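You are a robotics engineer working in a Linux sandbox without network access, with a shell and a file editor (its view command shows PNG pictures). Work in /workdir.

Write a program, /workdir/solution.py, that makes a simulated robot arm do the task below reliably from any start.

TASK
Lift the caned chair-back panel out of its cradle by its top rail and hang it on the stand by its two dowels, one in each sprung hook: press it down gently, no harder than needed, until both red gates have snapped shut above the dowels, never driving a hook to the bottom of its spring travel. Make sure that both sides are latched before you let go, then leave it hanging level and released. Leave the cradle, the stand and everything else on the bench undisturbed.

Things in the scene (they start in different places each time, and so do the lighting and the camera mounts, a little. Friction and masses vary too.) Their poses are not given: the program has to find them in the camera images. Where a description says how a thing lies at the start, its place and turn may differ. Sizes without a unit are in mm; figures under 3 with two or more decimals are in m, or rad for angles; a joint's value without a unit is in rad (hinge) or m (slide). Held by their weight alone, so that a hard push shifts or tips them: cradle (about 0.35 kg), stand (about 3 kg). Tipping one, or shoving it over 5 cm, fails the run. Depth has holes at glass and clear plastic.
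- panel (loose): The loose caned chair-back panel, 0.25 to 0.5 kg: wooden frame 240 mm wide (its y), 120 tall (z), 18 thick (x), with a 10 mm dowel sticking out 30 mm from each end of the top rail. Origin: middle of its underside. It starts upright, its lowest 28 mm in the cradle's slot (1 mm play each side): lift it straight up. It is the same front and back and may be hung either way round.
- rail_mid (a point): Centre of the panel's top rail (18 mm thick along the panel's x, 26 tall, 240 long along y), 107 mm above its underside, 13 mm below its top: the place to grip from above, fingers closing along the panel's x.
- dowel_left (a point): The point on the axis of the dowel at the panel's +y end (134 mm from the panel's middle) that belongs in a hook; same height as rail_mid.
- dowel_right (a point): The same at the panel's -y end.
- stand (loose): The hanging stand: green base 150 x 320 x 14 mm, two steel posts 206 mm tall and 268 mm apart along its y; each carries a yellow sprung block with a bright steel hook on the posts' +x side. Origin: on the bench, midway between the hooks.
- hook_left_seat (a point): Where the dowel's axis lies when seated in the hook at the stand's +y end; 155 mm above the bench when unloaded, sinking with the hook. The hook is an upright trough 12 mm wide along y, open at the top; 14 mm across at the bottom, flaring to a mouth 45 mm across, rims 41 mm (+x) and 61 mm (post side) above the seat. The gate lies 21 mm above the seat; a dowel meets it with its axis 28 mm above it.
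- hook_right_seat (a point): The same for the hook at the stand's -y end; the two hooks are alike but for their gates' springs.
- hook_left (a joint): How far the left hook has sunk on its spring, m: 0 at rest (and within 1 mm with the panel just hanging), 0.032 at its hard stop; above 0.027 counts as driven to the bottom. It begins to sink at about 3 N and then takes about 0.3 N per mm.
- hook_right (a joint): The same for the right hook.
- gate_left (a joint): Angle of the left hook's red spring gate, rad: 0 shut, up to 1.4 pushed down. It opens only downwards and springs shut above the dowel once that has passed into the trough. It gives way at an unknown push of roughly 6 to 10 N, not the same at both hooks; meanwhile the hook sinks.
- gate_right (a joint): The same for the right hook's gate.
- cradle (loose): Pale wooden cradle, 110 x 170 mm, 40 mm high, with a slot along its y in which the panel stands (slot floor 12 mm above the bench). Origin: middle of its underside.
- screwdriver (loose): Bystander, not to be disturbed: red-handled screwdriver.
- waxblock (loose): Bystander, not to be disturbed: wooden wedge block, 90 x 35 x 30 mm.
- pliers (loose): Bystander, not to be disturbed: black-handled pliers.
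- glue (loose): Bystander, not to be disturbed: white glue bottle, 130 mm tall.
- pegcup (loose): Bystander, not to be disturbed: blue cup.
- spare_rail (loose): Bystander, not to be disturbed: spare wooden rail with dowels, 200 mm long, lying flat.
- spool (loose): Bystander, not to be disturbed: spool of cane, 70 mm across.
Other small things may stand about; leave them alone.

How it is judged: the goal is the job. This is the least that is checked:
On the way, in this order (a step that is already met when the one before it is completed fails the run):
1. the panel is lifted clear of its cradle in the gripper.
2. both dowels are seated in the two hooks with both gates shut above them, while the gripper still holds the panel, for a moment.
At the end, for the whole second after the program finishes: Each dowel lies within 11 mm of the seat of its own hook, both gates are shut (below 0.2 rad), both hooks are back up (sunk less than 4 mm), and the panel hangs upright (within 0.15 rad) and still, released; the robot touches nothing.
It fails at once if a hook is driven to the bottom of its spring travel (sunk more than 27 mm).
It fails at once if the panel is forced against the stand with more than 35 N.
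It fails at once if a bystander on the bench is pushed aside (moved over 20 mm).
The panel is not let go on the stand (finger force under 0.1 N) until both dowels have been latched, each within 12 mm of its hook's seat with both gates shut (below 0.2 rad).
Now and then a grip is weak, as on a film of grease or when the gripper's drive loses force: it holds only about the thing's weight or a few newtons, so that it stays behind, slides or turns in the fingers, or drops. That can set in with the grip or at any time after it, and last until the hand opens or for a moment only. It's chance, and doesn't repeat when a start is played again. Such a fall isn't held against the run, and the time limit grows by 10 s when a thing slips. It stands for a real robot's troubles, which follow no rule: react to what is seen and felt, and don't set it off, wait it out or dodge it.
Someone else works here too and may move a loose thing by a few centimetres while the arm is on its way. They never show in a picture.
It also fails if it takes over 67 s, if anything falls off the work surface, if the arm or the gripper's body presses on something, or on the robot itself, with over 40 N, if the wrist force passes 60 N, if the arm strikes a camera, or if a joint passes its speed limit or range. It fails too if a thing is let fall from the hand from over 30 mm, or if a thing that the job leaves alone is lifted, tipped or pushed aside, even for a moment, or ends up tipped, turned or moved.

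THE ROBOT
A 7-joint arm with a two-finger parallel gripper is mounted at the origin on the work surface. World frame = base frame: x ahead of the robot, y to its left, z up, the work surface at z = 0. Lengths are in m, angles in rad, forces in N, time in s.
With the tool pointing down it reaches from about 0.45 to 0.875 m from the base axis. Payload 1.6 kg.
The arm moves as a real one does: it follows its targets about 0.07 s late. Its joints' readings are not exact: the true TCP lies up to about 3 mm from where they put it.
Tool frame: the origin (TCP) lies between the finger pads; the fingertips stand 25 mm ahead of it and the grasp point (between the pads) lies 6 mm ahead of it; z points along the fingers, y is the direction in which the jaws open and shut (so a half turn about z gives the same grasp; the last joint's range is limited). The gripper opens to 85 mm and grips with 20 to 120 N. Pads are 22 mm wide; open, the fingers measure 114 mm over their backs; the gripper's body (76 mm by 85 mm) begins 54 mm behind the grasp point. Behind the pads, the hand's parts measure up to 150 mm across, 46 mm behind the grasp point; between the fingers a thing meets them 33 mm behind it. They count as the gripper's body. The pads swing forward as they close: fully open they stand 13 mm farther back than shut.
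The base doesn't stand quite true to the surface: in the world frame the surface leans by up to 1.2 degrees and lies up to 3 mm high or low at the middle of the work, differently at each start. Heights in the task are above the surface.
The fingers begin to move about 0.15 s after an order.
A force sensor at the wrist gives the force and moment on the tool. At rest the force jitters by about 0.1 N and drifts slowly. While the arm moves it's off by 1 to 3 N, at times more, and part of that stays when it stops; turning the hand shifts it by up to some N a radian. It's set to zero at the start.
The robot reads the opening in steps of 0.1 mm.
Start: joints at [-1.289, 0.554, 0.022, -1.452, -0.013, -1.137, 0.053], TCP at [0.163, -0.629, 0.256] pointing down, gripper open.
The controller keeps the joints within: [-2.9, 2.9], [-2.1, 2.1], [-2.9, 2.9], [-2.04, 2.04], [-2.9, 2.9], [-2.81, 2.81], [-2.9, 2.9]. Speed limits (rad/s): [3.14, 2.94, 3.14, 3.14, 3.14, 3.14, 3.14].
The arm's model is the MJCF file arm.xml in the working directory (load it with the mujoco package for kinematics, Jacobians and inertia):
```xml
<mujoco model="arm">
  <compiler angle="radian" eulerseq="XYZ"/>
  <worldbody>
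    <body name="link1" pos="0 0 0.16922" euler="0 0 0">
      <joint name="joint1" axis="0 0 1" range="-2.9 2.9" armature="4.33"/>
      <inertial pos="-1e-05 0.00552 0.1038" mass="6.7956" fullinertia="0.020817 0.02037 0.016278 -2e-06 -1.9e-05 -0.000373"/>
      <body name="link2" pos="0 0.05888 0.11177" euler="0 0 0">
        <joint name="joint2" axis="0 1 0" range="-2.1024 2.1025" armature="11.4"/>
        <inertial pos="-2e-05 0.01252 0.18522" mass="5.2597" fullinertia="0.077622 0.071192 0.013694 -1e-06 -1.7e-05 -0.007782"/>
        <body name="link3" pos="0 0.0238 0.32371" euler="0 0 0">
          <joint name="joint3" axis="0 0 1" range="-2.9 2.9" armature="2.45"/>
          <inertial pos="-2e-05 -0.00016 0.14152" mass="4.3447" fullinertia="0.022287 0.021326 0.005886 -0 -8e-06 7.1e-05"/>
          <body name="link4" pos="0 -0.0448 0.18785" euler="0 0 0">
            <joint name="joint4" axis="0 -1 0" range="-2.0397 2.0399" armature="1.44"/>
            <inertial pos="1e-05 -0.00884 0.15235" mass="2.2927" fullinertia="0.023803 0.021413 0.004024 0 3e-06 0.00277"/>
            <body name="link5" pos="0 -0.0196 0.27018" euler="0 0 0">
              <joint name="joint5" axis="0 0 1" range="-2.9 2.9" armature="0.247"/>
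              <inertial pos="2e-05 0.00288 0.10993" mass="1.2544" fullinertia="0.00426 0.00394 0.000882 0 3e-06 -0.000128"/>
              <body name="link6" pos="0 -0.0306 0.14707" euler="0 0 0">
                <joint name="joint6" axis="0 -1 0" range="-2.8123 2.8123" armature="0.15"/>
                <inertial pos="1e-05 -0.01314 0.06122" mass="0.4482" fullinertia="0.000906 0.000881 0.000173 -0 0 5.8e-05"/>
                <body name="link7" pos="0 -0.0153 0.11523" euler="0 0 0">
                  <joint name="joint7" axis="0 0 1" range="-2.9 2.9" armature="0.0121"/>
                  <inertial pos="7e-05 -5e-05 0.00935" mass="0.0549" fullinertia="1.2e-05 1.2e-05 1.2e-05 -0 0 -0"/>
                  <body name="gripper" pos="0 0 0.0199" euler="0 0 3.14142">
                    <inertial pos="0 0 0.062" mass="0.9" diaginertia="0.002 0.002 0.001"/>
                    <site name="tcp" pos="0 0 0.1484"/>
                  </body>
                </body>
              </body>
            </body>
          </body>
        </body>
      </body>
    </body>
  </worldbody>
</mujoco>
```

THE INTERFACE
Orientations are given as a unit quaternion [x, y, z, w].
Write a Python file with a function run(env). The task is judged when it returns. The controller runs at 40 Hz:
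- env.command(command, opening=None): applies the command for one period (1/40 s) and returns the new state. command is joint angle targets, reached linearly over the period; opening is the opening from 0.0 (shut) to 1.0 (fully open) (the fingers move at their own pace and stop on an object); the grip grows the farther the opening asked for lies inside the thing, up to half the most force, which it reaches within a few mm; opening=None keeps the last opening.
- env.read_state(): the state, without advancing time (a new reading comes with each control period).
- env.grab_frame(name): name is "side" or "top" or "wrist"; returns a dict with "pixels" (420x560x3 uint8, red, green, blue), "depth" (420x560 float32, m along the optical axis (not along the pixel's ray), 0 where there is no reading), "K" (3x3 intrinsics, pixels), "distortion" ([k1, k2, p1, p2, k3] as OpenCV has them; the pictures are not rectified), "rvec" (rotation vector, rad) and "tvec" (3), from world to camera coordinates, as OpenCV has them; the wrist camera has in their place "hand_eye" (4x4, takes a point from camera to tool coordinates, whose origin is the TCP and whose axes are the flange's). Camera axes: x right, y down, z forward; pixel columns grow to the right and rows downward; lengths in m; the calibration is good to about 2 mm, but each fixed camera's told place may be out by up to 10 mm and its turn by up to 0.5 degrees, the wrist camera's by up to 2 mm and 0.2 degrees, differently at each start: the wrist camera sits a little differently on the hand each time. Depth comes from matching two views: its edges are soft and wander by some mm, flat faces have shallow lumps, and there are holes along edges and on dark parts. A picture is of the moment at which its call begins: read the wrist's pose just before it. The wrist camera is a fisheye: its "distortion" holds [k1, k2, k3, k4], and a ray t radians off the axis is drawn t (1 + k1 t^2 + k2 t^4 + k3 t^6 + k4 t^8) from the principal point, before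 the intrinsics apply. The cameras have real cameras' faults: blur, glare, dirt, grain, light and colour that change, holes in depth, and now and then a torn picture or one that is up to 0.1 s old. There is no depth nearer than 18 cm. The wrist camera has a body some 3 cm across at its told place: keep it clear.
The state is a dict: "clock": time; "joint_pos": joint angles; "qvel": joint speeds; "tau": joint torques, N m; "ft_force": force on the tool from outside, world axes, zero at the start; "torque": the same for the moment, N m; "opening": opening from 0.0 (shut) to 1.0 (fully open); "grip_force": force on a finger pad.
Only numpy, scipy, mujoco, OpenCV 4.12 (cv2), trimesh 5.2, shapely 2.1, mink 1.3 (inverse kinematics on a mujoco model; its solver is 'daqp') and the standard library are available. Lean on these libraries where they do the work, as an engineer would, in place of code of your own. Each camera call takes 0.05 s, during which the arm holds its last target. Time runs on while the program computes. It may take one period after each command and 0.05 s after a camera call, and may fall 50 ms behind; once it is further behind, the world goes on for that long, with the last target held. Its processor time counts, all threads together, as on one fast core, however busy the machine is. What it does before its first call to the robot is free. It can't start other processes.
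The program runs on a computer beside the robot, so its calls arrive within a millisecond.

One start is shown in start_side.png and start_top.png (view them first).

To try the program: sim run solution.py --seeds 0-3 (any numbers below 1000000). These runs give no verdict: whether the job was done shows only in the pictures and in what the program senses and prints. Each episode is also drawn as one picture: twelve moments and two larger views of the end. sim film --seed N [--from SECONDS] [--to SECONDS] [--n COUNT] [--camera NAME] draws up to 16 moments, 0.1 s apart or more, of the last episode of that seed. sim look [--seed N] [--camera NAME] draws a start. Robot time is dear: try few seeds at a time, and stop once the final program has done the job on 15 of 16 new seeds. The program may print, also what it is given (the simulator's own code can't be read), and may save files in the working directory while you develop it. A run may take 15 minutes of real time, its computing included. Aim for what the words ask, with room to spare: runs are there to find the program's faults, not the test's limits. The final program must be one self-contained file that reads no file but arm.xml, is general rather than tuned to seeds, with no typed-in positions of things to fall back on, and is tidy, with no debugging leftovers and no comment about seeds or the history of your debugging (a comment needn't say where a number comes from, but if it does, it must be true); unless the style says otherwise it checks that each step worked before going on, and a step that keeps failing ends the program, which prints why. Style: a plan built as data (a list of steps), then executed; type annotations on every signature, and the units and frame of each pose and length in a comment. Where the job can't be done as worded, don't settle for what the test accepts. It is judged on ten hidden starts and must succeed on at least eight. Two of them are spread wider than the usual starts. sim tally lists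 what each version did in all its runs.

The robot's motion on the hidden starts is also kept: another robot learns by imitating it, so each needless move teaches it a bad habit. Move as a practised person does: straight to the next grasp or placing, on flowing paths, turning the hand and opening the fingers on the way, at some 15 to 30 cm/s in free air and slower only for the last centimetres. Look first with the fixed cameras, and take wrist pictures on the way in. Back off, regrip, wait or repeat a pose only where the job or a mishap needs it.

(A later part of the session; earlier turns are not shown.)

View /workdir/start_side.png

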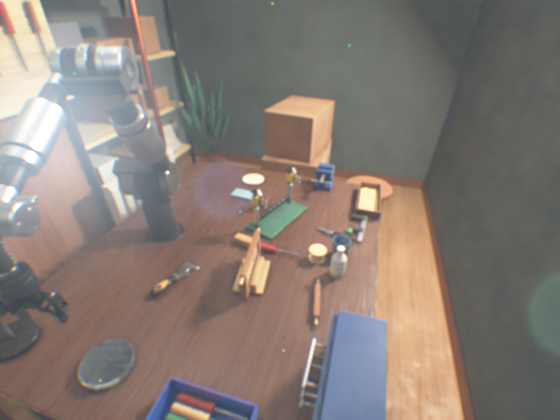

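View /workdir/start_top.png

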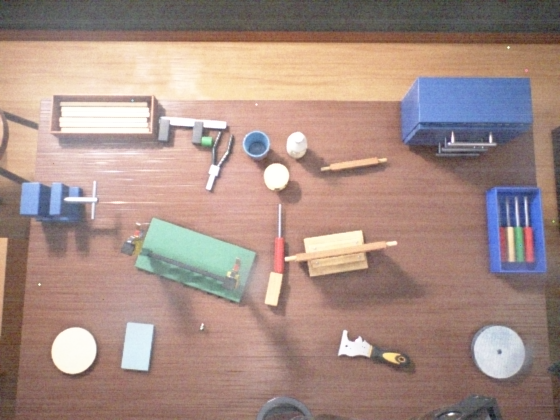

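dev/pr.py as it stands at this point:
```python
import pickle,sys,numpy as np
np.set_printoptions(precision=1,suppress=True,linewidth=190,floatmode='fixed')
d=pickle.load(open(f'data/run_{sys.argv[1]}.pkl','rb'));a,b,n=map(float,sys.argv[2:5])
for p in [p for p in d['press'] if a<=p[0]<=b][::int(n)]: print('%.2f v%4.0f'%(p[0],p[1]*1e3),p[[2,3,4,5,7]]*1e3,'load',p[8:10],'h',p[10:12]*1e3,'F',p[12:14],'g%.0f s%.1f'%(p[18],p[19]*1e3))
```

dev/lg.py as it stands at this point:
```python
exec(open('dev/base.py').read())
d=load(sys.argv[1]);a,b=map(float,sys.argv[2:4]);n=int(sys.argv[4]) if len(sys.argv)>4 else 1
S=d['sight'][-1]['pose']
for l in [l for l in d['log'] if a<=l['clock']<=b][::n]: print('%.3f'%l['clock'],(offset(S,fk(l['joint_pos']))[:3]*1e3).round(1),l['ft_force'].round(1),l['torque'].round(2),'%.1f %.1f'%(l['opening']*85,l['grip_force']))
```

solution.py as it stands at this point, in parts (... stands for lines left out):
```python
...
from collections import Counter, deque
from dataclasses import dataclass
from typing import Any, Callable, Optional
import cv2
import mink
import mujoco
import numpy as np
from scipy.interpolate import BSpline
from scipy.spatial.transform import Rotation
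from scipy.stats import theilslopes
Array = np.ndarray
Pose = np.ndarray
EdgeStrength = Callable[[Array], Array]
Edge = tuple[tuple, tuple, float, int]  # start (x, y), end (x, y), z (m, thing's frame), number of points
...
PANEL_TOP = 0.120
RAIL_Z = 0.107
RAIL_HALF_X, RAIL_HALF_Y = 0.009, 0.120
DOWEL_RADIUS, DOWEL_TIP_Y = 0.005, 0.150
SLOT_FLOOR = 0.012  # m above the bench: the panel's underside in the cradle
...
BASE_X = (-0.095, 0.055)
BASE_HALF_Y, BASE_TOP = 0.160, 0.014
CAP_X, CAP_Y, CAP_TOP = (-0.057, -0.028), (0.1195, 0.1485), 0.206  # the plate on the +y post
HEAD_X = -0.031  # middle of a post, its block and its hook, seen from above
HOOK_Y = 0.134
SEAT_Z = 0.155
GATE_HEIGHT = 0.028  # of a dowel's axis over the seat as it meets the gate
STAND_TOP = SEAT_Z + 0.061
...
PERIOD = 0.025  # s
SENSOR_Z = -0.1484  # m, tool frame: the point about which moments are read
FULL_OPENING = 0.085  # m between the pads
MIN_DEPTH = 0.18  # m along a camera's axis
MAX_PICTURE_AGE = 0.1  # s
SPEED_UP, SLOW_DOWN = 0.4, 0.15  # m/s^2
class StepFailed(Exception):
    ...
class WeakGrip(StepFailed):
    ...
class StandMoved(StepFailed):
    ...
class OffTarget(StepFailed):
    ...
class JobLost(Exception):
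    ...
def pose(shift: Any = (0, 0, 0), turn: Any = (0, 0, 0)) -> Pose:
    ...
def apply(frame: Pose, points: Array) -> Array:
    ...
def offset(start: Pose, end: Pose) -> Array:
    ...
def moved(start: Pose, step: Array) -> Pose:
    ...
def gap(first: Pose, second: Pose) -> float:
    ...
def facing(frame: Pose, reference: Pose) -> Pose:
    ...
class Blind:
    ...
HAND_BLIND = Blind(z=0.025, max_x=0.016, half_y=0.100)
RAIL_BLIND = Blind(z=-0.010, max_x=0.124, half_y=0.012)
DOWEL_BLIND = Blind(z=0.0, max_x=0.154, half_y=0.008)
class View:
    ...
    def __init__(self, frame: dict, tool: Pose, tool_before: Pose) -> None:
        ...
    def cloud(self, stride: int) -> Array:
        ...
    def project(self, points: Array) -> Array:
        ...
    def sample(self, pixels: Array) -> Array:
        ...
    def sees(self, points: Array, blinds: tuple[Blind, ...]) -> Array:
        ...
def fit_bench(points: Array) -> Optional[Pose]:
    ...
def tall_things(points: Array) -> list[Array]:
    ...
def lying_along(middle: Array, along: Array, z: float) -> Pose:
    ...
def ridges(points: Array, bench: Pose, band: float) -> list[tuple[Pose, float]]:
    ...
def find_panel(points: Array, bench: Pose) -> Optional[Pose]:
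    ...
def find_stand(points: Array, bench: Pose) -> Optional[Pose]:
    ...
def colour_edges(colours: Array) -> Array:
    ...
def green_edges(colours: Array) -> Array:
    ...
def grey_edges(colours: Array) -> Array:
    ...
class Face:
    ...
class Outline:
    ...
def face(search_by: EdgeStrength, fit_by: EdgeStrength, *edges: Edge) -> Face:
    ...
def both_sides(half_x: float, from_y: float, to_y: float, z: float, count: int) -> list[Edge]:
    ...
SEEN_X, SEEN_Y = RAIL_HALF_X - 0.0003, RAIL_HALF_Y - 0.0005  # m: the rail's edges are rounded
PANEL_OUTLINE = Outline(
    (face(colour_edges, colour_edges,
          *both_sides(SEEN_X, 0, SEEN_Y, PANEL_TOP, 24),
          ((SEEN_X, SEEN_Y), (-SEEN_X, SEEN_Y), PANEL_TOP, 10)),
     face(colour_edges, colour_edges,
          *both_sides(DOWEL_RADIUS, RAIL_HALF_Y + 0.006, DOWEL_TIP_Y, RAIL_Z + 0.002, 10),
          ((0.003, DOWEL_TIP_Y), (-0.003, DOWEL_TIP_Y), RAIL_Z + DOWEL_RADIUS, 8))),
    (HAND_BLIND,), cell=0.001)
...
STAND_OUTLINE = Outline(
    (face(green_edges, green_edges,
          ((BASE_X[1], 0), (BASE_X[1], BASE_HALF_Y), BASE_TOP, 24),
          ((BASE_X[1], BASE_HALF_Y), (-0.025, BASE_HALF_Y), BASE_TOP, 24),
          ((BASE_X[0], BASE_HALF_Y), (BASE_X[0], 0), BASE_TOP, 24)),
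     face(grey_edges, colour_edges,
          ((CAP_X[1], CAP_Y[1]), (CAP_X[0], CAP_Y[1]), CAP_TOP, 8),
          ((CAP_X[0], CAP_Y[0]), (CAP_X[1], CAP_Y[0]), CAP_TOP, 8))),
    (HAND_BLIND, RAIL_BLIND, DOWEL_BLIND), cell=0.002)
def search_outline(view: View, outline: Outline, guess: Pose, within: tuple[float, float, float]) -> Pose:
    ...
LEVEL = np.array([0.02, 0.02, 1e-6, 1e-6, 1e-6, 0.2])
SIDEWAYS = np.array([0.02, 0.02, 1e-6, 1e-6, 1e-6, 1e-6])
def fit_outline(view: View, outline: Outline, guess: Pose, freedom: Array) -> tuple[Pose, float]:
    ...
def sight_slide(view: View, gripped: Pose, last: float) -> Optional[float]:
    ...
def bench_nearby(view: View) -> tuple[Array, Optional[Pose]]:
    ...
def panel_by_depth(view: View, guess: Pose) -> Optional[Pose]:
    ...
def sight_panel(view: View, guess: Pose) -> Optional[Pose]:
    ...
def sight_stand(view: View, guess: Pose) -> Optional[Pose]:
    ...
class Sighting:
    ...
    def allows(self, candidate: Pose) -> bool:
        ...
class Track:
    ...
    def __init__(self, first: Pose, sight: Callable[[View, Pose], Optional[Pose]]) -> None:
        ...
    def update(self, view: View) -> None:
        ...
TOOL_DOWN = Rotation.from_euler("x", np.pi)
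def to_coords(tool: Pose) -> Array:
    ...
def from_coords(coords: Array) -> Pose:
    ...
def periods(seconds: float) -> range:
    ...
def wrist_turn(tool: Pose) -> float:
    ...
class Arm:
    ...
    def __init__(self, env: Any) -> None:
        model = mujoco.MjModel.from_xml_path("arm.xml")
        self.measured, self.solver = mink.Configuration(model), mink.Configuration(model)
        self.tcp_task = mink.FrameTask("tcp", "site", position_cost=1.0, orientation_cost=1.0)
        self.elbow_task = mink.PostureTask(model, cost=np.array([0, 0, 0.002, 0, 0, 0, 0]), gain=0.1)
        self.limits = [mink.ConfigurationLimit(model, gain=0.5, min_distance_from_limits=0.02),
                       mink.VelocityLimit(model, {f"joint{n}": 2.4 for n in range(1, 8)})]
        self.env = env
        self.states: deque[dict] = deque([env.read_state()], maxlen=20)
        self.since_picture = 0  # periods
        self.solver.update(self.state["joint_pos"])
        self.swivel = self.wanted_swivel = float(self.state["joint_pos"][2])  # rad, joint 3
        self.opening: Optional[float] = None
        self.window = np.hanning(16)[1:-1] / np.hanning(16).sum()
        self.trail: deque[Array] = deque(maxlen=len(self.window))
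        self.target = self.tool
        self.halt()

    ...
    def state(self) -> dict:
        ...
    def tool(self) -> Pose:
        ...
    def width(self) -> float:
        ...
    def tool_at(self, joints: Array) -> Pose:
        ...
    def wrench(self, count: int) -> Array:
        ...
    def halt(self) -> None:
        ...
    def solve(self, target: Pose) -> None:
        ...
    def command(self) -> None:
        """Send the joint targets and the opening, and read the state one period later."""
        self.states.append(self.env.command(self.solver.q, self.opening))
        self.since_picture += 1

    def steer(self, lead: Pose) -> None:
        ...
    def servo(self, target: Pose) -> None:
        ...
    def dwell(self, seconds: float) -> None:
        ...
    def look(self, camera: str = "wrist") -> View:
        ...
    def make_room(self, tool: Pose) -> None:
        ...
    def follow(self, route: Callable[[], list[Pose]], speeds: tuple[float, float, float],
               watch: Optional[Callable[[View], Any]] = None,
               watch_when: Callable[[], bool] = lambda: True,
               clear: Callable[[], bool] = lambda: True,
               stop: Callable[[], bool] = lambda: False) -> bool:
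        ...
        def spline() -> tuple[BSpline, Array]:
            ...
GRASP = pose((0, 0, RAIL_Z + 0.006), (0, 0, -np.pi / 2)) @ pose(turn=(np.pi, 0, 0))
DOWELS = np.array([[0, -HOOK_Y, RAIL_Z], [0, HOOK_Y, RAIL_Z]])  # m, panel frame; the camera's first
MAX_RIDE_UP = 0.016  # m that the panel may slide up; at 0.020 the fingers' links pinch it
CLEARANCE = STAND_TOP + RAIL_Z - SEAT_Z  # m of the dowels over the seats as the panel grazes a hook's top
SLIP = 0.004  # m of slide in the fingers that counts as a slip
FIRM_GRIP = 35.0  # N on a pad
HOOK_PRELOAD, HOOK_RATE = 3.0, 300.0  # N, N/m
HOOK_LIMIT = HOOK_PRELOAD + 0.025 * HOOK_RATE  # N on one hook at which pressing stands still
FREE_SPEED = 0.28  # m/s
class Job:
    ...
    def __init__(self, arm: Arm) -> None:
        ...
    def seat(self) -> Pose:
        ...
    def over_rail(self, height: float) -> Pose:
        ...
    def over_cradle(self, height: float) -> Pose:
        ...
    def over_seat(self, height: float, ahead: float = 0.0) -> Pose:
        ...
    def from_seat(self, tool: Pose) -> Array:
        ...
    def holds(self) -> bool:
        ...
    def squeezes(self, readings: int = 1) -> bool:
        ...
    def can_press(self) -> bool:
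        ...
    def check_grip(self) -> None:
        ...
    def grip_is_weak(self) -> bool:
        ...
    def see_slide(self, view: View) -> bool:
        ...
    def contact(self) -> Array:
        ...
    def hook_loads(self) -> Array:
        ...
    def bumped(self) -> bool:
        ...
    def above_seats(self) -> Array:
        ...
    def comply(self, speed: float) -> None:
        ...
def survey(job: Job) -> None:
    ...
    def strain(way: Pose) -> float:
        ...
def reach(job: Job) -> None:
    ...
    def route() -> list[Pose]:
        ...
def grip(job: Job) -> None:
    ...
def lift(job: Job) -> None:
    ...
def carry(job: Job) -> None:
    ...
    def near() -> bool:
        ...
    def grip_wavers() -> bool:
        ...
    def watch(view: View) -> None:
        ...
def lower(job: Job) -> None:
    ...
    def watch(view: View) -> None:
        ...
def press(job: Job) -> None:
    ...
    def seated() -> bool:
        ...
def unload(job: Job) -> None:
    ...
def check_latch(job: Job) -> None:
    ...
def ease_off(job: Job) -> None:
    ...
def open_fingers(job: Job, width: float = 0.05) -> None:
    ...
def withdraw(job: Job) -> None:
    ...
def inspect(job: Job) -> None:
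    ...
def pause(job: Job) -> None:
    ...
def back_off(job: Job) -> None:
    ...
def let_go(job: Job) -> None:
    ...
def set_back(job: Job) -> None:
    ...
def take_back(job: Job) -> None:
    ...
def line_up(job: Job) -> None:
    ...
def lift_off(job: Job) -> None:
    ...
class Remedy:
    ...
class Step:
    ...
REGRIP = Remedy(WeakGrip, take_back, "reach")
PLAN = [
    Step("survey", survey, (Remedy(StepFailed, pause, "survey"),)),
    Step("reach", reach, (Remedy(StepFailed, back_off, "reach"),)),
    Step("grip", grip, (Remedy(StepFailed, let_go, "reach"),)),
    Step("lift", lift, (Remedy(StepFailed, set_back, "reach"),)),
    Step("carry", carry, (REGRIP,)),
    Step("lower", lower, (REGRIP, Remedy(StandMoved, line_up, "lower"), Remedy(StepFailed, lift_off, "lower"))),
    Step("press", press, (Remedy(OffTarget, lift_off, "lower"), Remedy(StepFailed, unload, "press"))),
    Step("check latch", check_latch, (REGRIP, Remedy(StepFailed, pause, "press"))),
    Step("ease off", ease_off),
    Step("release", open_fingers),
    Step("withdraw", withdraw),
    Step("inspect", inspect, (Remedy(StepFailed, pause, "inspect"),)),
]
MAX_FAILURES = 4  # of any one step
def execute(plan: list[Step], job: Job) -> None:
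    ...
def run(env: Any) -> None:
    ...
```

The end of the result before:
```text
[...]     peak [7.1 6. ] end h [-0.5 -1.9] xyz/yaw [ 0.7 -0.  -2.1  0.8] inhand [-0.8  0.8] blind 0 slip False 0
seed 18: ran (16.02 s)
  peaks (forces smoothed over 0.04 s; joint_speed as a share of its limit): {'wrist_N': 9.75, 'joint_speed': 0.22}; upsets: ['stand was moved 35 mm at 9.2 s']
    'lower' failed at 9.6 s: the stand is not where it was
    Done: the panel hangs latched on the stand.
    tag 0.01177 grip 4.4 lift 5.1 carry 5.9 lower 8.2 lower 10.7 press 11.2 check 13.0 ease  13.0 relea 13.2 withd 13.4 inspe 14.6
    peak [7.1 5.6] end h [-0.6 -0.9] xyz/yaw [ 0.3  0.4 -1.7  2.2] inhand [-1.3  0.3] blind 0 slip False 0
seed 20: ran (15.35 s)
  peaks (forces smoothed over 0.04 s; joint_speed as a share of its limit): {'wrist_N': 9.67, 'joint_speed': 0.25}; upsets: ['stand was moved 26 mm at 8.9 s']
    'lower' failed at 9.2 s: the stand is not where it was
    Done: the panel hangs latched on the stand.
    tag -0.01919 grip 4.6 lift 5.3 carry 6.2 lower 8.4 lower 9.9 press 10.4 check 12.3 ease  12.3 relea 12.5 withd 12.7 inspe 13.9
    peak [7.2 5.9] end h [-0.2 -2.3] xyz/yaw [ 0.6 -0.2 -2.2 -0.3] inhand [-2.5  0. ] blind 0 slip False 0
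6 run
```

```bash
cd /workdir; export OMP_NUM_THREADS=1; cat > dev/weak.py <<'E'
def OVERRIDE(o):
    dt={'0.01428':.8,'0.01045':1.1,'-0.01477':1.35}['%.5f'%_E.frames[0]['tvec'][0]]
    t=[s[1]+dt for s in STEPS if s[0]=='press']
    if o==0 and t and t[0]<_E.last['clock']<t[0]+.2: return 17.99/85
    return o
E
cat solution.py dev/wrap.py dev/weak.py > dev/try.py; sim run dev/try.py --seeds 4-6 | grep -v -e drawn -e printed
sed 's/key=strain)/key=lambda w: w[0,0])/' solution.py | cat - dev/wrap.py > dev/try.py; sim run dev/try.py --seeds 12,15 | grep -v -e drawn -e printed
cat > dev/kin.py <<'E'
exec(open('dev/base.py').read())
class Env:
    def __init__(s): s.q=np.array([-1.289,.554,.022,-1.452,-.013,-1.137,.053]);s.t=0;s.L=[]
    def read_state(s): return dict(clock=s.t,joint_pos=s.q.copy(),ft_force=np.zeros(3),torque=np.zeros(3),opening=.2,grip_force=60)
    def command(s,q,o): s.q=q.copy();s.t+=.025;s.L.append((s.q,arm.target,fk(q)));return s.read_state()
Arm.look=lambda s,c='wrist':setattr(s,'since_picture',0);Track.update=lambda s,v:setattr(s,'sure',True);Job.see_slide=lambda s,v:True
rng=np.random.default_rng(1);R=[]
while len(R)<70:
    sg=rng.choice([-1,1]);mk=lambda s,z:(lambda r,a:pose((r*np.cos(a),r*np.sin(a),z),(0,0,rng.uniform(-.65,.65))))(rng.uniform(.44,.78),s*rng.uniform(.15,.85))
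    P,S=mk(sg,.012),mk(-sg,0)
    if np.linalg.norm((P-S)[:2,3])<.34: continue
    env=Env();arm=Arm(env);j=Job(arm)
    st=lambda w:max(2.7,wrist_turn(w@GRASP),wrist_turn(facing(S,w)@GRASP));P=min((P,P@pose(turn=(0,0,np.pi))),key=st)
    j.panel,j.stand=Track(P,None),Track(S,None);reach(j);arm.dwell(.6);n=len(env.L);j.cradled=P;lift(j);carry(j);lower(j);m=len(env.L);arm.follow(lambda:[j.over_seat(-.005)],(.03,)*3);arm.dwell(.4)
    Q=np.array([l[0] for l in env.L]);err=np.array([gap(l[1],l[2]) for l in env.L])
    def dist(p,top=.216,x0=-.06,x1=.025):
        p=apply(np.linalg.inv(S),p);p[:,1]=abs(p[:,1]);return np.linalg.norm(p-np.clip(p,[x0,.116,0],[x1,.152,top]),axis=1).min()
    c1=min(dist(apply(l[2],np.array([[0,y,.012] for y in(-.057,0,.057)]+[[0,.075,-.04],[0,-.075,-.04],[.095,0,-.1]]))) for l in env.L[:n])
    B=np.array([[0,y,0] for y in np.linspace(-.12,.12,25)]);c2=min(dist(apply(l[2]@np.linalg.inv(GRASP),B)) for l in env.L[n:m] if np.linalg.norm(offset(S,l[2])[:2])>.004)
    R.append([np.hypot(*P[:2,3]),np.hypot(*S[:2,3]),P[0,0]<0,st(P),abs(Q[:,6]).max(),Q[:,2].min(),Q[:,3].min(),err[:n].max()*1e3,err[n:].max()*1e3,abs(np.diff(Q[::4],axis=0)).max()*10,c1*1e3,c2*1e3])
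R=np.array(R);print('rP rS flip turn j7 j3 j4 err1 err2 qd clear1 clear2');print(R.min(0),R.max(0),sep='\n');print(R[(R[:,7:9].max(1)>.5)|(R[:,4]>2.75)])
E
python dev/kin.py
```

```text
seed 4: ran (21.15 s)
  peaks (forces smoothed over 0.04 s; joint_speed as a share of its limit): {'wrist_N': 8.27, 'joint_speed': 0.45}
    'inspect' failed at 19.2 s: the dowels lie [27. -0.] mm above their seats
    'inspect' failed at 19.4 s: the dowels lie [26. -1.] mm above their seats
    'inspect' failed at 19.6 s: the dowels lie [26. -1.] mm above their seats
    'inspect' failed at 19.7 s: the dowels lie [26. -0.] mm above their seats
    Stopped: 'inspect' cannot be made to work: the dowels lie [26. -0.] mm above their seats
    tag 0.01428 grip 4.3 lift 5.0 carry 5.8 lower 8.2 press 9.4 check 12.1 ease  17.0 relea 17.8 withd 18.1 inspe 19.2 inspe 19.4 inspe 19.6 inspe 19.7
    peak [12.9 15.3] end h [17.1 -4.4] xyz/yaw [ 1.  -0.1  6.3  3.9] inhand [-0.   0.7] blind 4 slip True 22
seed 5: ran (21.96 s, 0.06 s of it while the program computed)
  peaks (forces smoothed over 0.04 s; joint_speed as a share of its limit): {'wrist_N': 25.16, 'joint_speed': 0.24}
    'check latch' failed at 14.4 s: a gate does not hold its dowel
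    'check latch' failed at 19.9 s: the grip is too weak to press the panel home
    Stopped: the weak grip can neither press the panel home nor lift it out of the hooks
    tag 0.01045 grip 4.3 lift 5.1 carry 5.9 lower 7.9 press 9.2 check 10.6 press 14.5 check 16.1
    peak [6.9 5.8] end h [22.5 20.4] xyz/yaw [ 0.3  0.1 21.4  2. ] inhand [0.1 0. ] blind 5 slip True -1
seed 6: ran (15.35 s)
  peaks (forces smoothed over 0.04 s; joint_speed as a share of its limit): {'wrist_N': 9.89, 'joint_speed': 0.27}
    Done: the panel hangs latched on the stand.
    tag -0.01477 grip 3.1 lift 3.8 carry 4.6 lower 6.9 press 8.2 check 9.9 ease  11.7 relea 12.5 withd 12.7 inspe 13.9
    peak [6.9 6.2] end h [ 1.  -0.7] xyz/yaw [1.  0.2 0.2 0.8] inhand [-0.2  0. ] blind 0 slip True 0
3 run
seed 12: ran (15.32 s)
  peaks (forces smoothed over 0.04 s; joint_speed as a share of its limit): {'wrist_N': 8.16, 'joint_speed': 0.3}
    'lift' failed at 4.9 s: the grip is too weak to lift the panel
    Done: the panel hangs latched on the stand.
    tag 0.00211 grip 4.0 lift 4.7 reach 5.2 grip 5.5 lift 6.0 carry 6.8 lower 9.2 press 10.5 check 12.2 ease  12.2 relea 12.4 withd 12.7 inspe 13.9
    peak [5.8 7.1] end h [ 2.4 -0.9] xyz/yaw [-0.2 -0.2 -0.8 -0.8] inhand [0.1 0.7] blind 0 slip False 0
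seed 15: ran (15.25 s)
  peaks (forces smoothed over 0.04 s; joint_speed as a share of its limit): {'wrist_N': 9.96, 'joint_speed': 0.26}
    Done: the panel hangs latched on the stand.
    tag 0.01629 grip 4.9 lift 5.6 carry 6.4 lower 8.7 press 10.0 check 12.0 ease  12.0 relea 12.4 withd 12.6 inspe 13.8
    peak [6.3 7.6] end h [ 0.1 -2.4] xyz/yaw [-0.  -1.4 -2.3  3.4] inhand [-2.2  1.4] blind 0 slip False 0
2 run
rP rS flip turn j7 j3 j4 err1 err2 qd clear1 clear2
[ 0.446  0.448  0.     2.7    1.358 -0.57  -1.985  0.     0.     0.579 40.964 19.384]
[  0.771   0.78    1.      2.7     2.636   0.022  -1.475   0.004   0.004   1.389 801.694  24.225]
[]
```

```bash
cd /workdir; python dev/pr.py 0.01428 10.2 18 5; echo; python dev/pr.py 0.01045 10.2 20 6
```

```text
10.20 v -30 [ 0.3 -0.4 21.9 -0.4 -0.4] load [5.0 4.8] h [28.8 27.8] F [-1.1  1.8] g60 s0.0
10.32 v -30 [ 0.4 -0.4 18.4 -0.8 -0.2] load [5.5 5.3] h [26.9 25.9] F [-0.8  1.7] g60 s0.0
10.45 v -30 [ 0.8 -0.7 14.9 -1.8 -0.2] load [5.9 5.6] h [24.9 23.2] F [-0.1  1.1] g8 s0.0
10.68 v -30 [ 0.0 -0.3 11.6 -0.5  0.1] load [4.0 2.3] h [14.8 11.5] F [-1.2  0.3] g59 s6.5
10.80 v   5 [-0.0 -0.4  9.9 -1.4  0.7] load [10.4 -4.5] h [34.7  9.7] F [-3.1  3.5] g66 s6.5
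10.93 v  10 [-1.0 -0.5  6.9 -9.4 -0.5] load [-1.2 13.1] h [ 8.1 39.3] F [ 2.6 -2.6] g66 s6.5
11.05 v  10 [-0.3 -0.4  6.9  0.5  1.4] load [12.1 -4.8] h [37.1  6.9] F [-2.5  4.0] g68 s6.5
11.18 v  10 [-0.6 -0.5  5.3 -6.7 -0.7] load [-0.6 13.4] h [ 6.2 39.0] F [ 3.5 -2.9] g68 s6.5
11.30 v -14 [-0.1 -0.4  5.5  0.7  1.2] load [6.1 5.9] h [15.8 15.3] F [-0.4 -0.7] g66 s6.5
11.43 v -30 [ 0.5 -1.2  3.1 -3.6 -1.2] load [6.2 4.7] h [14.1  8.2] F [1.2 0.3] g67 s6.5
11.55 v -30 [ 1.0 -1.8 -0.3 -8.6 -2.3] load [6.4 4.9] h [12.2  4.9] F [2.7 0.4] g68 s6.5
11.72 v -18 [  1.1  -1.1  -4.6 -10.6  -1.8] load [3.1 1.7] h [-2.8 -6.0] F [0.7 2.3] g68 s12.5
11.90 v -18 [ 0.5 -0.7 -7.2 -8.1 -1.0] load [4.8 4.9] h [-0.2 -2.1] F [-0.6  0.0] g69 s15.5
12.03 v -30 [ 1.0 -0.8 -9.8 -8.2 -1.6] load [5.0 5.5] h [-2.1 -2.6] F [-0.4  0.1] g68 s15.5
12.20 v  20 [  1.2  -0.1 -12.7  -6.8   0.7] load [4.6 6.3] h [-6.3 -2.7] F [1.0 0.5] g68 s21.5
12.32 v  20 [  1.5   0.2 -12.1  -2.4   1.3] load [6.9 2.3] h [  1.2 -12.4] F [-0.4  1.0] g69 s21.5
12.45 v  20 [  1.2  -0.0 -10.1  -4.0  -1.2] load [4.8 4.9] h [-3.7 -4.2] F [ 0.2 -0.5] g69 s21.5
12.57 v  20 [ 0.5  0.4 -7.9 -3.4 -1.7] load [4.0 3.9] h [-4.1 -5.3] F [-0.1  0.6] g68 s21.5
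12.70 v  20 [ 0.4 -0.1 -5.2 -6.1 -2.5] load [3.0 2.7] h [-4.4 -6.0] F [-0.4  0.0] g68 s21.5
12.82 v  20 [  0.4  -0.5  -2.1 -11.6  -3.0] load [ 2.2 -0.0] h [-0.5 -3.6] F [0.1 0.8] g68 s21.5
12.95 v   6 [  0.6  -0.5  -0.1 -22.2  -2.6] load [ 0.1 -1.5] h [ 2.9 -3.1] F [-1.2 -0.7] g68 s21.5
13.07 v   7 [  0.6  -0.0   0.9 -26.7  -1.6] load [-1.6  2.6] h [ 4.4 -2.7] F [ 0.6 -1.1] g68 s21.5
13.20 v   7 [  0.8   0.9   1.9 -19.0   2.0] load [-0.0 -0.1] h [ 4.5 -0.6] F [-0.5  0.5] g64 s21.5
13.32 v   8 [  1.0   0.2   2.5 -12.7   1.5] load [-0.1  0.0] h [4.2 0.8] F [-1.4  0.1] g64 s21.5
13.45 v   8 [  0.8   0.1   2.7 -11.4   1.6] load [-0.0 -0.1] h [4.3 1.2] F [-0.4  0.1] g64 s21.5
13.57 v   8 [  0.7  -0.1   3.6 -11.2   1.3] load [-0.2 -0.1] h [5.1 2.1] F [-0.4 -0.0] g64 s21.5
13.70 v   8 [  0.7  -0.3   5.0 -11.5   1.1] load [-0.0 -0.2] h [6.5 3.4] F [-0.6  0.3] g64 s21.5
13.82 v   8 [  0.6  -0.4   6.2 -11.7   0.9] load [-0.2 -0.0] h [7.8 4.6] F [-0.4 -0.1] g64 s21.5
13.95 v   8 [  0.7  -0.3   7.2 -11.6   1.1] load [-0.1 -0.1] h [8.7 5.6] F [-0.6  0.0] g64 s21.5
14.07 v   8 [  0.7  -0.3   8.2 -11.6   1.3] load [-0.1 -0.2] h [9.7 6.6] F [-0.4  0.0] g64 s21.5
14.20 v   8 [  0.8  -0.3   9.2 -11.6   1.5] load [-0.2  0.0] h [10.7  7.6] F [-0.5 -0.2] g64 s21.5
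14.32 v   8 [  0.8  -0.3  10.1 -11.6   1.6] load [-0.2 -0.2] h [11.7  8.6] F [-0.7 -0.1] g64 s21.5
14.45 v   8 [  0.8  -0.3  11.1 -11.5   1.6] load [-0.2  0.1] h [12.6  9.5] F [-0.6 -0.2] g64 s21.5
14.57 v   6 [  0.7  -0.3  12.0 -11.5   1.7] load [-0.1 -1.1] h [13.5 10.4] F [-0.5  0.2] g64 s21.5
14.70 v   4 [  0.8  -0.2  12.6 -11.8   1.7] load [-0.2 -2.2] h [14.2 11.0] F [-0.7  0.6] g64 s21.5
14.82 v   3 [  0.5  -1.1  13.5 -16.1  -0.5] load [-0.3 -2.3] h [15.6 11.3] F [-0.7 -0.1] g64 s21.5
14.95 v   4 [  0.5  -1.3  14.1 -22.7   0.2] load [-0.2 -2.0] h [17.1 11.0] F [-0.4 -0.6] g64 s21.5
15.07 v   5 [  0.6  -0.9  14.5 -27.2   1.1] load [-0.4 -1.8] h [18.1 10.8] F [-0.3 -0.9] g64 s21.5
15.20 v   4 [  0.7  -0.6  14.9 -30.3   1.8] load [-0.3 -1.8] h [18.9 10.8] F [-0.3 -0.9] g64 s21.5
15.32 v   4 [  0.8  -0.4  15.3 -33.4   2.2] load [-0.3 -2.0] h [19.8 10.8] F [-0.2 -0.7] g64 s21.5
15.45 v   4 [  0.8  -0.3  15.8 -36.7   2.3] load [-0.1 -2.0] h [20.7 10.9] F [-0.3 -0.7] g64 s21.5
15.57 v   4 [  0.8  -0.3  16.3 -40.7   2.3] load [-0.3 -2.0] h [21.7 10.8] F [-0.3 -0.8] g64 s21.5
15.70 v   4 [  0.8  -0.3  16.8 -44.7   2.4] load [-0.3 -1.9] h [22.8 10.8] F [-0.3 -0.7] g64 s21.5
15.82 v   4 [  0.8  -0.3  17.4 -48.4   2.4] load [-0.3 -2.1] h [23.8 10.9] F [-0.3 -0.6] g64 s21.5
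15.95 v   4 [  0.8  -0.3  17.8 -52.5   2.5] load [-0.5 -1.9] h [24.9 10.8] F [-0.2 -0.9] g64 s21.5
16.07 v   4 [  0.7  -0.3  18.4 -55.8   2.4] load [-0.4 -2.2] h [25.8 10.9] F [-0.4 -0.7] g64 s21.5
16.20 v   4 [  0.7  -0.3  18.8 -59.7   2.4] load [-0.4 -2.0] h [26.8 10.8] F [-0.4 -0.6] g64 s21.5
16.32 v   4 [  0.7  -0.3  19.3 -63.5   2.4] load [-0.5 -2.1] h [27.8 10.8] F [-0.4 -0.7] g64 s21.5
16.45 v   4 [  0.7  -0.3  19.8 -67.2   2.5] load [-0.5 -2.0] h [28.8 10.8] F [-0.3 -0.7] g64 s21.5
16.57 v   4 [  0.7  -0.3  20.3 -70.6   2.4] load [-0.6 -2.0] h [29.7 10.8] F [-0.2 -0.8] g64 s21.5
16.70 v   4 [  0.7  -0.2  20.8 -73.7   2.5] load [-0.5 -2.1] h [30.7 10.9] F [-0.1 -0.7] g64 s21.5
16.82 v   3 [  0.7  -0.2  21.2 -77.2   2.3] load [-0.7 -2.3] h [31.5 10.9] F [-0.1 -0.5] g64 s21.5
16.95 v   3 [  0.7  -0.0  21.5 -80.6   2.4] load [-1.0 -2.4] h [32.3 10.8] F [-0.0  0.1] g64 s21.5
17.07 v -20 [  0.7  -0.1  21.5 -83.8   2.6] load [-0.6 -1.3] h [32.7 10.3] F [-0.3  0.6] g64 s21.5
17.20 v -20 [  1.0  -0.4  20.2 -86.2   3.0] load [-0.3  0.7] h [31.8  8.7] F [-0.9  0.0] g64 s21.5
17.32 v -20 [  1.0  -0.3  17.3 -85.5   3.3] load [-0.3  0.5] h [28.7  5.9] F [-0.5  0.2] g64 s21.5
17.45 v -20 [  1.1  -0.2  14.2 -84.3   4.8] load [-0.6  0.4] h [25.5  2.9] F [-0.3 -0.1] g64 s21.5
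17.57 v -20 [  1.2   0.2  11.4 -82.4   5.0] load [-0.3  0.5] h [22.4  0.3] F [-0.4  0.2] g64 s21.5
17.70 v -20 [  1.2   0.2   8.8 -81.5   4.8] load [-0.4  0.5] h [19.7 -2.1] F [-0.3  0.1] g64 s21.5
17.82 v -20 [  1.0  -0.1   6.3 -80.4   3.9] load [-0.4  1.8] h [17.1 -4.4] F [-0.4 -0.1] g64 s21.5

10.21 v -30 [ 1.1 -0.4 11.2 -0.9  1.5] load [6.9 5.5] h [24.2 19.4] F [1.6 0.6] g61 s0.0
10.41 v -30 [ 1.8 -0.5  6.9 -1.4  2.6] load [6.8 5.2] h [19.7 14.0] F [ 1.7 -0.1] g60 s0.0
10.71 v  20 [ 0.1 -0.6  0.7 -1.5  1.7] load [2.7 2.0] h [0.9 0.5] F [0.1 0.6] g58 s19.0
10.86 v   4 [-1.0 -0.5  1.2 -1.3  0.4] load [2.2 2.5] h [1.4 1.0] F [0.3 1.3] g62 s19.0
11.01 v   8 [-1.2 -0.2  2.7 -8.0  1.3] load [-0.0  0.0] h [3.7 1.6] F [0.2 0.2] g62 s19.0
11.16 v   8 [-0.6  0.1  4.7 -8.2  2.0] load [-0.1 -0.2] h [5.8 3.6] F [0.4 0.2] g63 s19.0
11.31 v   8 [-0.2  0.2  6.4 -8.1  2.4] load [-0.2 -0.2] h [7.5 5.3] F [0.2 0.1] g53 s19.0
11.46 v   8 [-0.1  0.3  7.8 -8.1  2.6] load [-0.3  0.0] h [8.8 6.7] F [ 0.2 -0.1] g53 s19.0
11.61 v   8 [-0.1  0.3  8.9 -8.1  2.8] load [-0.1 -0.2] h [10.0  7.8] F [0.4 0.2] g53 s19.0
11.76 v   8 [-0.0  0.3 10.1 -8.2  2.8] load [-0.2 -0.1] h [11.2  9.0] F [ 0.2 -0.1] g53 s19.0
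11.91 v   7 [-0.0  0.4 11.3 -8.2  2.9] load [-0.3  0.0] h [12.4 10.2] F [ 0.2 -0.2] g53 s19.0
12.06 v   8 [-0.0  0.4 12.4 -8.2  2.9] load [-0.2 -0.1] h [13.5 11.3] F [0.3 0.1] g53 s19.0
12.21 v   7 [-0.0  0.4 13.5 -8.2  3.0] load [-0.3  0.0] h [14.6 12.4] F [ 0.5 -0.1] g53 s19.0
12.36 v   8 [-0.0  0.4 14.6 -8.2  3.0] load [-0.2 -0.0] h [15.7 13.5] F [ 0.1 -0.1] g52 s19.0
12.51 v   8 [ 0.1  0.5 16.0 -8.2  3.0] load [0.7 0.9] h [17.1 14.9] F [ 0.0 -0.1] g41 s19.0
12.66 v   8 [ 0.1  0.3 17.2 -8.0  2.7] load [0.4 0.6] h [18.3 16.1] F [0.3 0.2] g46 s19.0
12.81 v   8 [ 0.0  0.1 18.2 -8.2  2.5] load [0.2 0.4] h [19.3 17.1] F [0.3 0.1] g52 s19.0
12.96 v   8 [ 0.0  0.0 19.4 -8.2  2.4] load [-0.0  0.4] h [20.5 18.3] F [ 0.5 -0.0] g52 s19.0
13.11 v   8 [ 0.0  0.0 20.6 -8.2  2.4] load [0.2 0.2] h [21.7 19.5] F [0.4 0.1] g52 s19.0
13.26 v   8 [ 0.0 -0.0 21.8 -8.2  2.3] load [0.1 0.2] h [22.9 20.7] F [ 0.2 -0.0] g52 s19.0
13.41 v   8 [ 0.0  0.0 23.0 -8.2  2.4] load [0.2 0.3] h [24.1 21.9] F [ 0.4 -0.1] g52 s19.0
13.56 v   8 [ 0.0  0.0 24.2 -8.2  2.4] load [0.2 0.4] h [25.3 23.1] F [ 0.4 -0.1] g52 s19.0
13.71 v   8 [ 0.0  0.0 25.4 -8.2  2.4] load [0.2 0.4] h [26.5 24.3] F [ 0.4 -0.1] g52 s19.0
13.86 v   8 [ 0.0  0.0 26.6 -8.2  2.4] load [0.2 0.4] h [27.7 25.5] F [0.5 0.0] g52 s19.0
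14.01 v   8 [ 0.0  0.0 27.8 -8.2  2.4] load [0.3 0.5] h [28.9 26.7] F [0.5 0.1] g52 s19.0
14.16 v   8 [ 0.0  0.0 29.0 -8.2  2.4] load [0.3 0.4] h [30.1 27.9] F [0.3 0.0] g52 s19.0
14.31 v   8 [ 0.0  0.0 30.2 -8.2  2.4] load [0.3 0.4] h [31.3 29.1] F [0.6 0.1] g52 s19.0
14.56 v -30 [ 0.0  0.0 31.7 -8.2  2.4] load [0.5 0.8] h [32.8 30.6] F [ 0.2 -0.0] g52 s19.0
14.71 v -30 [ 0.9 -0.1 30.2 -8.8  2.8] load [3.7 4.2] h [33.7 33.1] F [-1.7  1.2] g53 s19.0
14.86 v -30 [ 0.9 -0.4 24.9 -8.9  2.4] load [4.7 5.2] h [31.8 30.9] F [-0.2  0.4] g54 s19.0
15.01 v -30 [ 0.9 -0.6 20.2 -9.2  2.3] load [5.4 5.2] h [29.4 26.4] F [-0.3  0.5] g59 s19.0
15.16 v -30 [ 1.0 -0.7 15.8 -9.1  2.2] load [5.5 5.6] h [25.4 23.3] F [-0.6  0.2] g65 s19.0
15.31 v -30 [ 1.0 -0.8 11.3 -9.1  2.0] load [4.6 4.9] h [17.9 16.3] F [-0.3  0.0] g54 s19.0
15.46 v -30 [ 0.9 -0.9  6.6 -9.2  1.7] load [4.6 4.6] h [13.2 10.7] F [0.1 0.2] g53 s19.0
15.61 v -30 [ 0.9 -1.0  2.0 -9.1  1.5] load [4.2 4.3] h [7.2 5.2] F [ 0.0 -0.0] g53 s19.0
15.81 v -30 [ 0.4 -1.0 -4.6 -8.6  0.8] load [4.0 4.1] h [-0.2 -2.0] F [1.4 0.2] g52 s22.5
15.96 v -30 [ 0.3 -0.9 -8.1 -8.4  0.8] load [4.0 4.2] h [-3.6 -5.3] F [ 0.7 -0.3] g49 s22.5
16.21 v  20 [ -0.2  -0.3 -11.8  -8.6   1.6] load [3.1 3.4] h [-10.2 -11.8] F [ 1.1 -0.2] g48 s29.5
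16.36 v  20 [-1.2  0.2 -9.7 -7.3  1.0] load [1.3 1.4] h [ -8.7 -10.6] F [ 0.4 -0.0] g52 s29.5
16.51 v   9 [-0.8  0.2 -6.7 -7.6  1.3] load [0.8 0.3] h [-5.7 -7.7] F [0.3 0.3] g61 s29.5
16.66 v   9 [-0.2  0.2 -4.7 -7.8  1.7] load [0.5 0.9] h [-3.6 -5.7] F [0.0 0.0] g66 s29.5
16.81 v   9 [ 0.0  0.2 -3.1 -8.0  1.9] load [0.3 0.5] h [-2.0 -4.2] F [ 0.0 -0.1] g54 s29.5
16.96 v   9 [ 0.1  0.2 -1.6 -8.1  2.1] load [0.4 0.4] h [-0.5 -2.7] F [0.1 0.1] g53 s29.5
17.11 v   8 [ 0.2  0.2 -0.3 -8.1  2.2] load [0.2 0.2] h [ 0.8 -1.3] F [0.2 0.0] g53 s29.5
17.26 v   8 [ 0.2  0.3  1.1 -8.2  2.3] load [0.1 0.2] h [ 2.2 -0.0] F [0.4 0.1] g53 s29.5
17.41 v   8 [ 0.2  0.3  2.3 -8.2  2.3] load [0.1 0.2] h [3.4 1.2] F [0.2 0.1] g53 s29.5
17.56 v   8 [ 0.2  0.3  3.5 -8.2  2.3] load [-0.2  0.1] h [4.6 2.4] F [ 0.2 -0.0] g53 s29.5
17.71 v   7 [ 0.2  0.3  4.6 -8.2  2.4] load [-0.4 -0.2] h [5.7 3.5] F [ 0.2 -0.1] g53 s29.5
17.86 v   7 [ 0.2  0.3  5.8 -8.2  2.4] load [-0.5 -0.2] h [6.9 4.7] F [ 0.3 -0.2] g53 s29.5
18.01 v   7 [ 0.3  0.4  6.9 -8.2  2.5] load [-0.3 -0.2] h [8.0 5.8] F [0.3 0.0] g53 s29.5
18.16 v   7 [ 0.2  0.4  8.0 -8.2  2.5] load [-0.3 -0.1] h [9.1 6.9] F [ 0.3 -0.2] g53 s29.5
18.31 v   7 [ 0.3  0.4  9.1 -8.2  2.5] load [-0.3 -0.2] h [10.2  8.0] F [ 0.2 -0.0] g53 s29.5
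18.46 v   8 [ 0.3  0.4 10.2 -8.0  2.4] load [-0.2 -0.2] h [11.3  9.1] F [0.4 0.0] g53 s29.5
18.61 v   7 [ 0.3  0.2 11.3 -8.0  2.2] load [-0.3 -0.1] h [12.4 10.2] F [ 0.4 -0.1] g53 s29.5
18.76 v   8 [ 0.3  0.2 12.4 -8.0  2.1] load [-0.3 -0.0] h [13.5 11.3] F [ 0.4 -0.2] g53 s29.5
18.91 v   7 [ 0.3  0.2 13.5 -8.0  2.1] load [-0.2 -0.0] h [14.6 12.4] F [ 0.2 -0.1] g53 s29.5
19.06 v   8 [ 0.3  0.2 14.7 -8.0  2.1] load [0.0 0.0] h [15.7 13.6] F [0.1 0.0] g51 s29.5
19.21 v   8 [ 0.4  0.2 16.1 -8.0  2.1] load [0.5 0.5] h [17.2 15.0] F [-0.1  0.1] g41 s29.5
19.36 v   8 [ 0.4  0.2 17.1 -8.0  2.3] load [0.2 0.3] h [18.2 16.1] F [0.3 0.1] g52 s29.5
19.51 v   8 [ 0.3  0.2 18.2 -8.1  2.2] load [0.2 0.3] h [19.3 17.1] F [0.5 0.0] g52 s29.5
19.66 v   8 [ 0.3  0.3 19.4 -8.0  2.3] load [0.3 0.2] h [20.5 18.3] F [0.5 0.2] g52 s29.5
19.81 v   8 [ 0.3  0.2 20.6 -7.9  2.1] load [0.3 0.3] h [21.7 19.6] F [0.6 0.4] g52 s29.5
```

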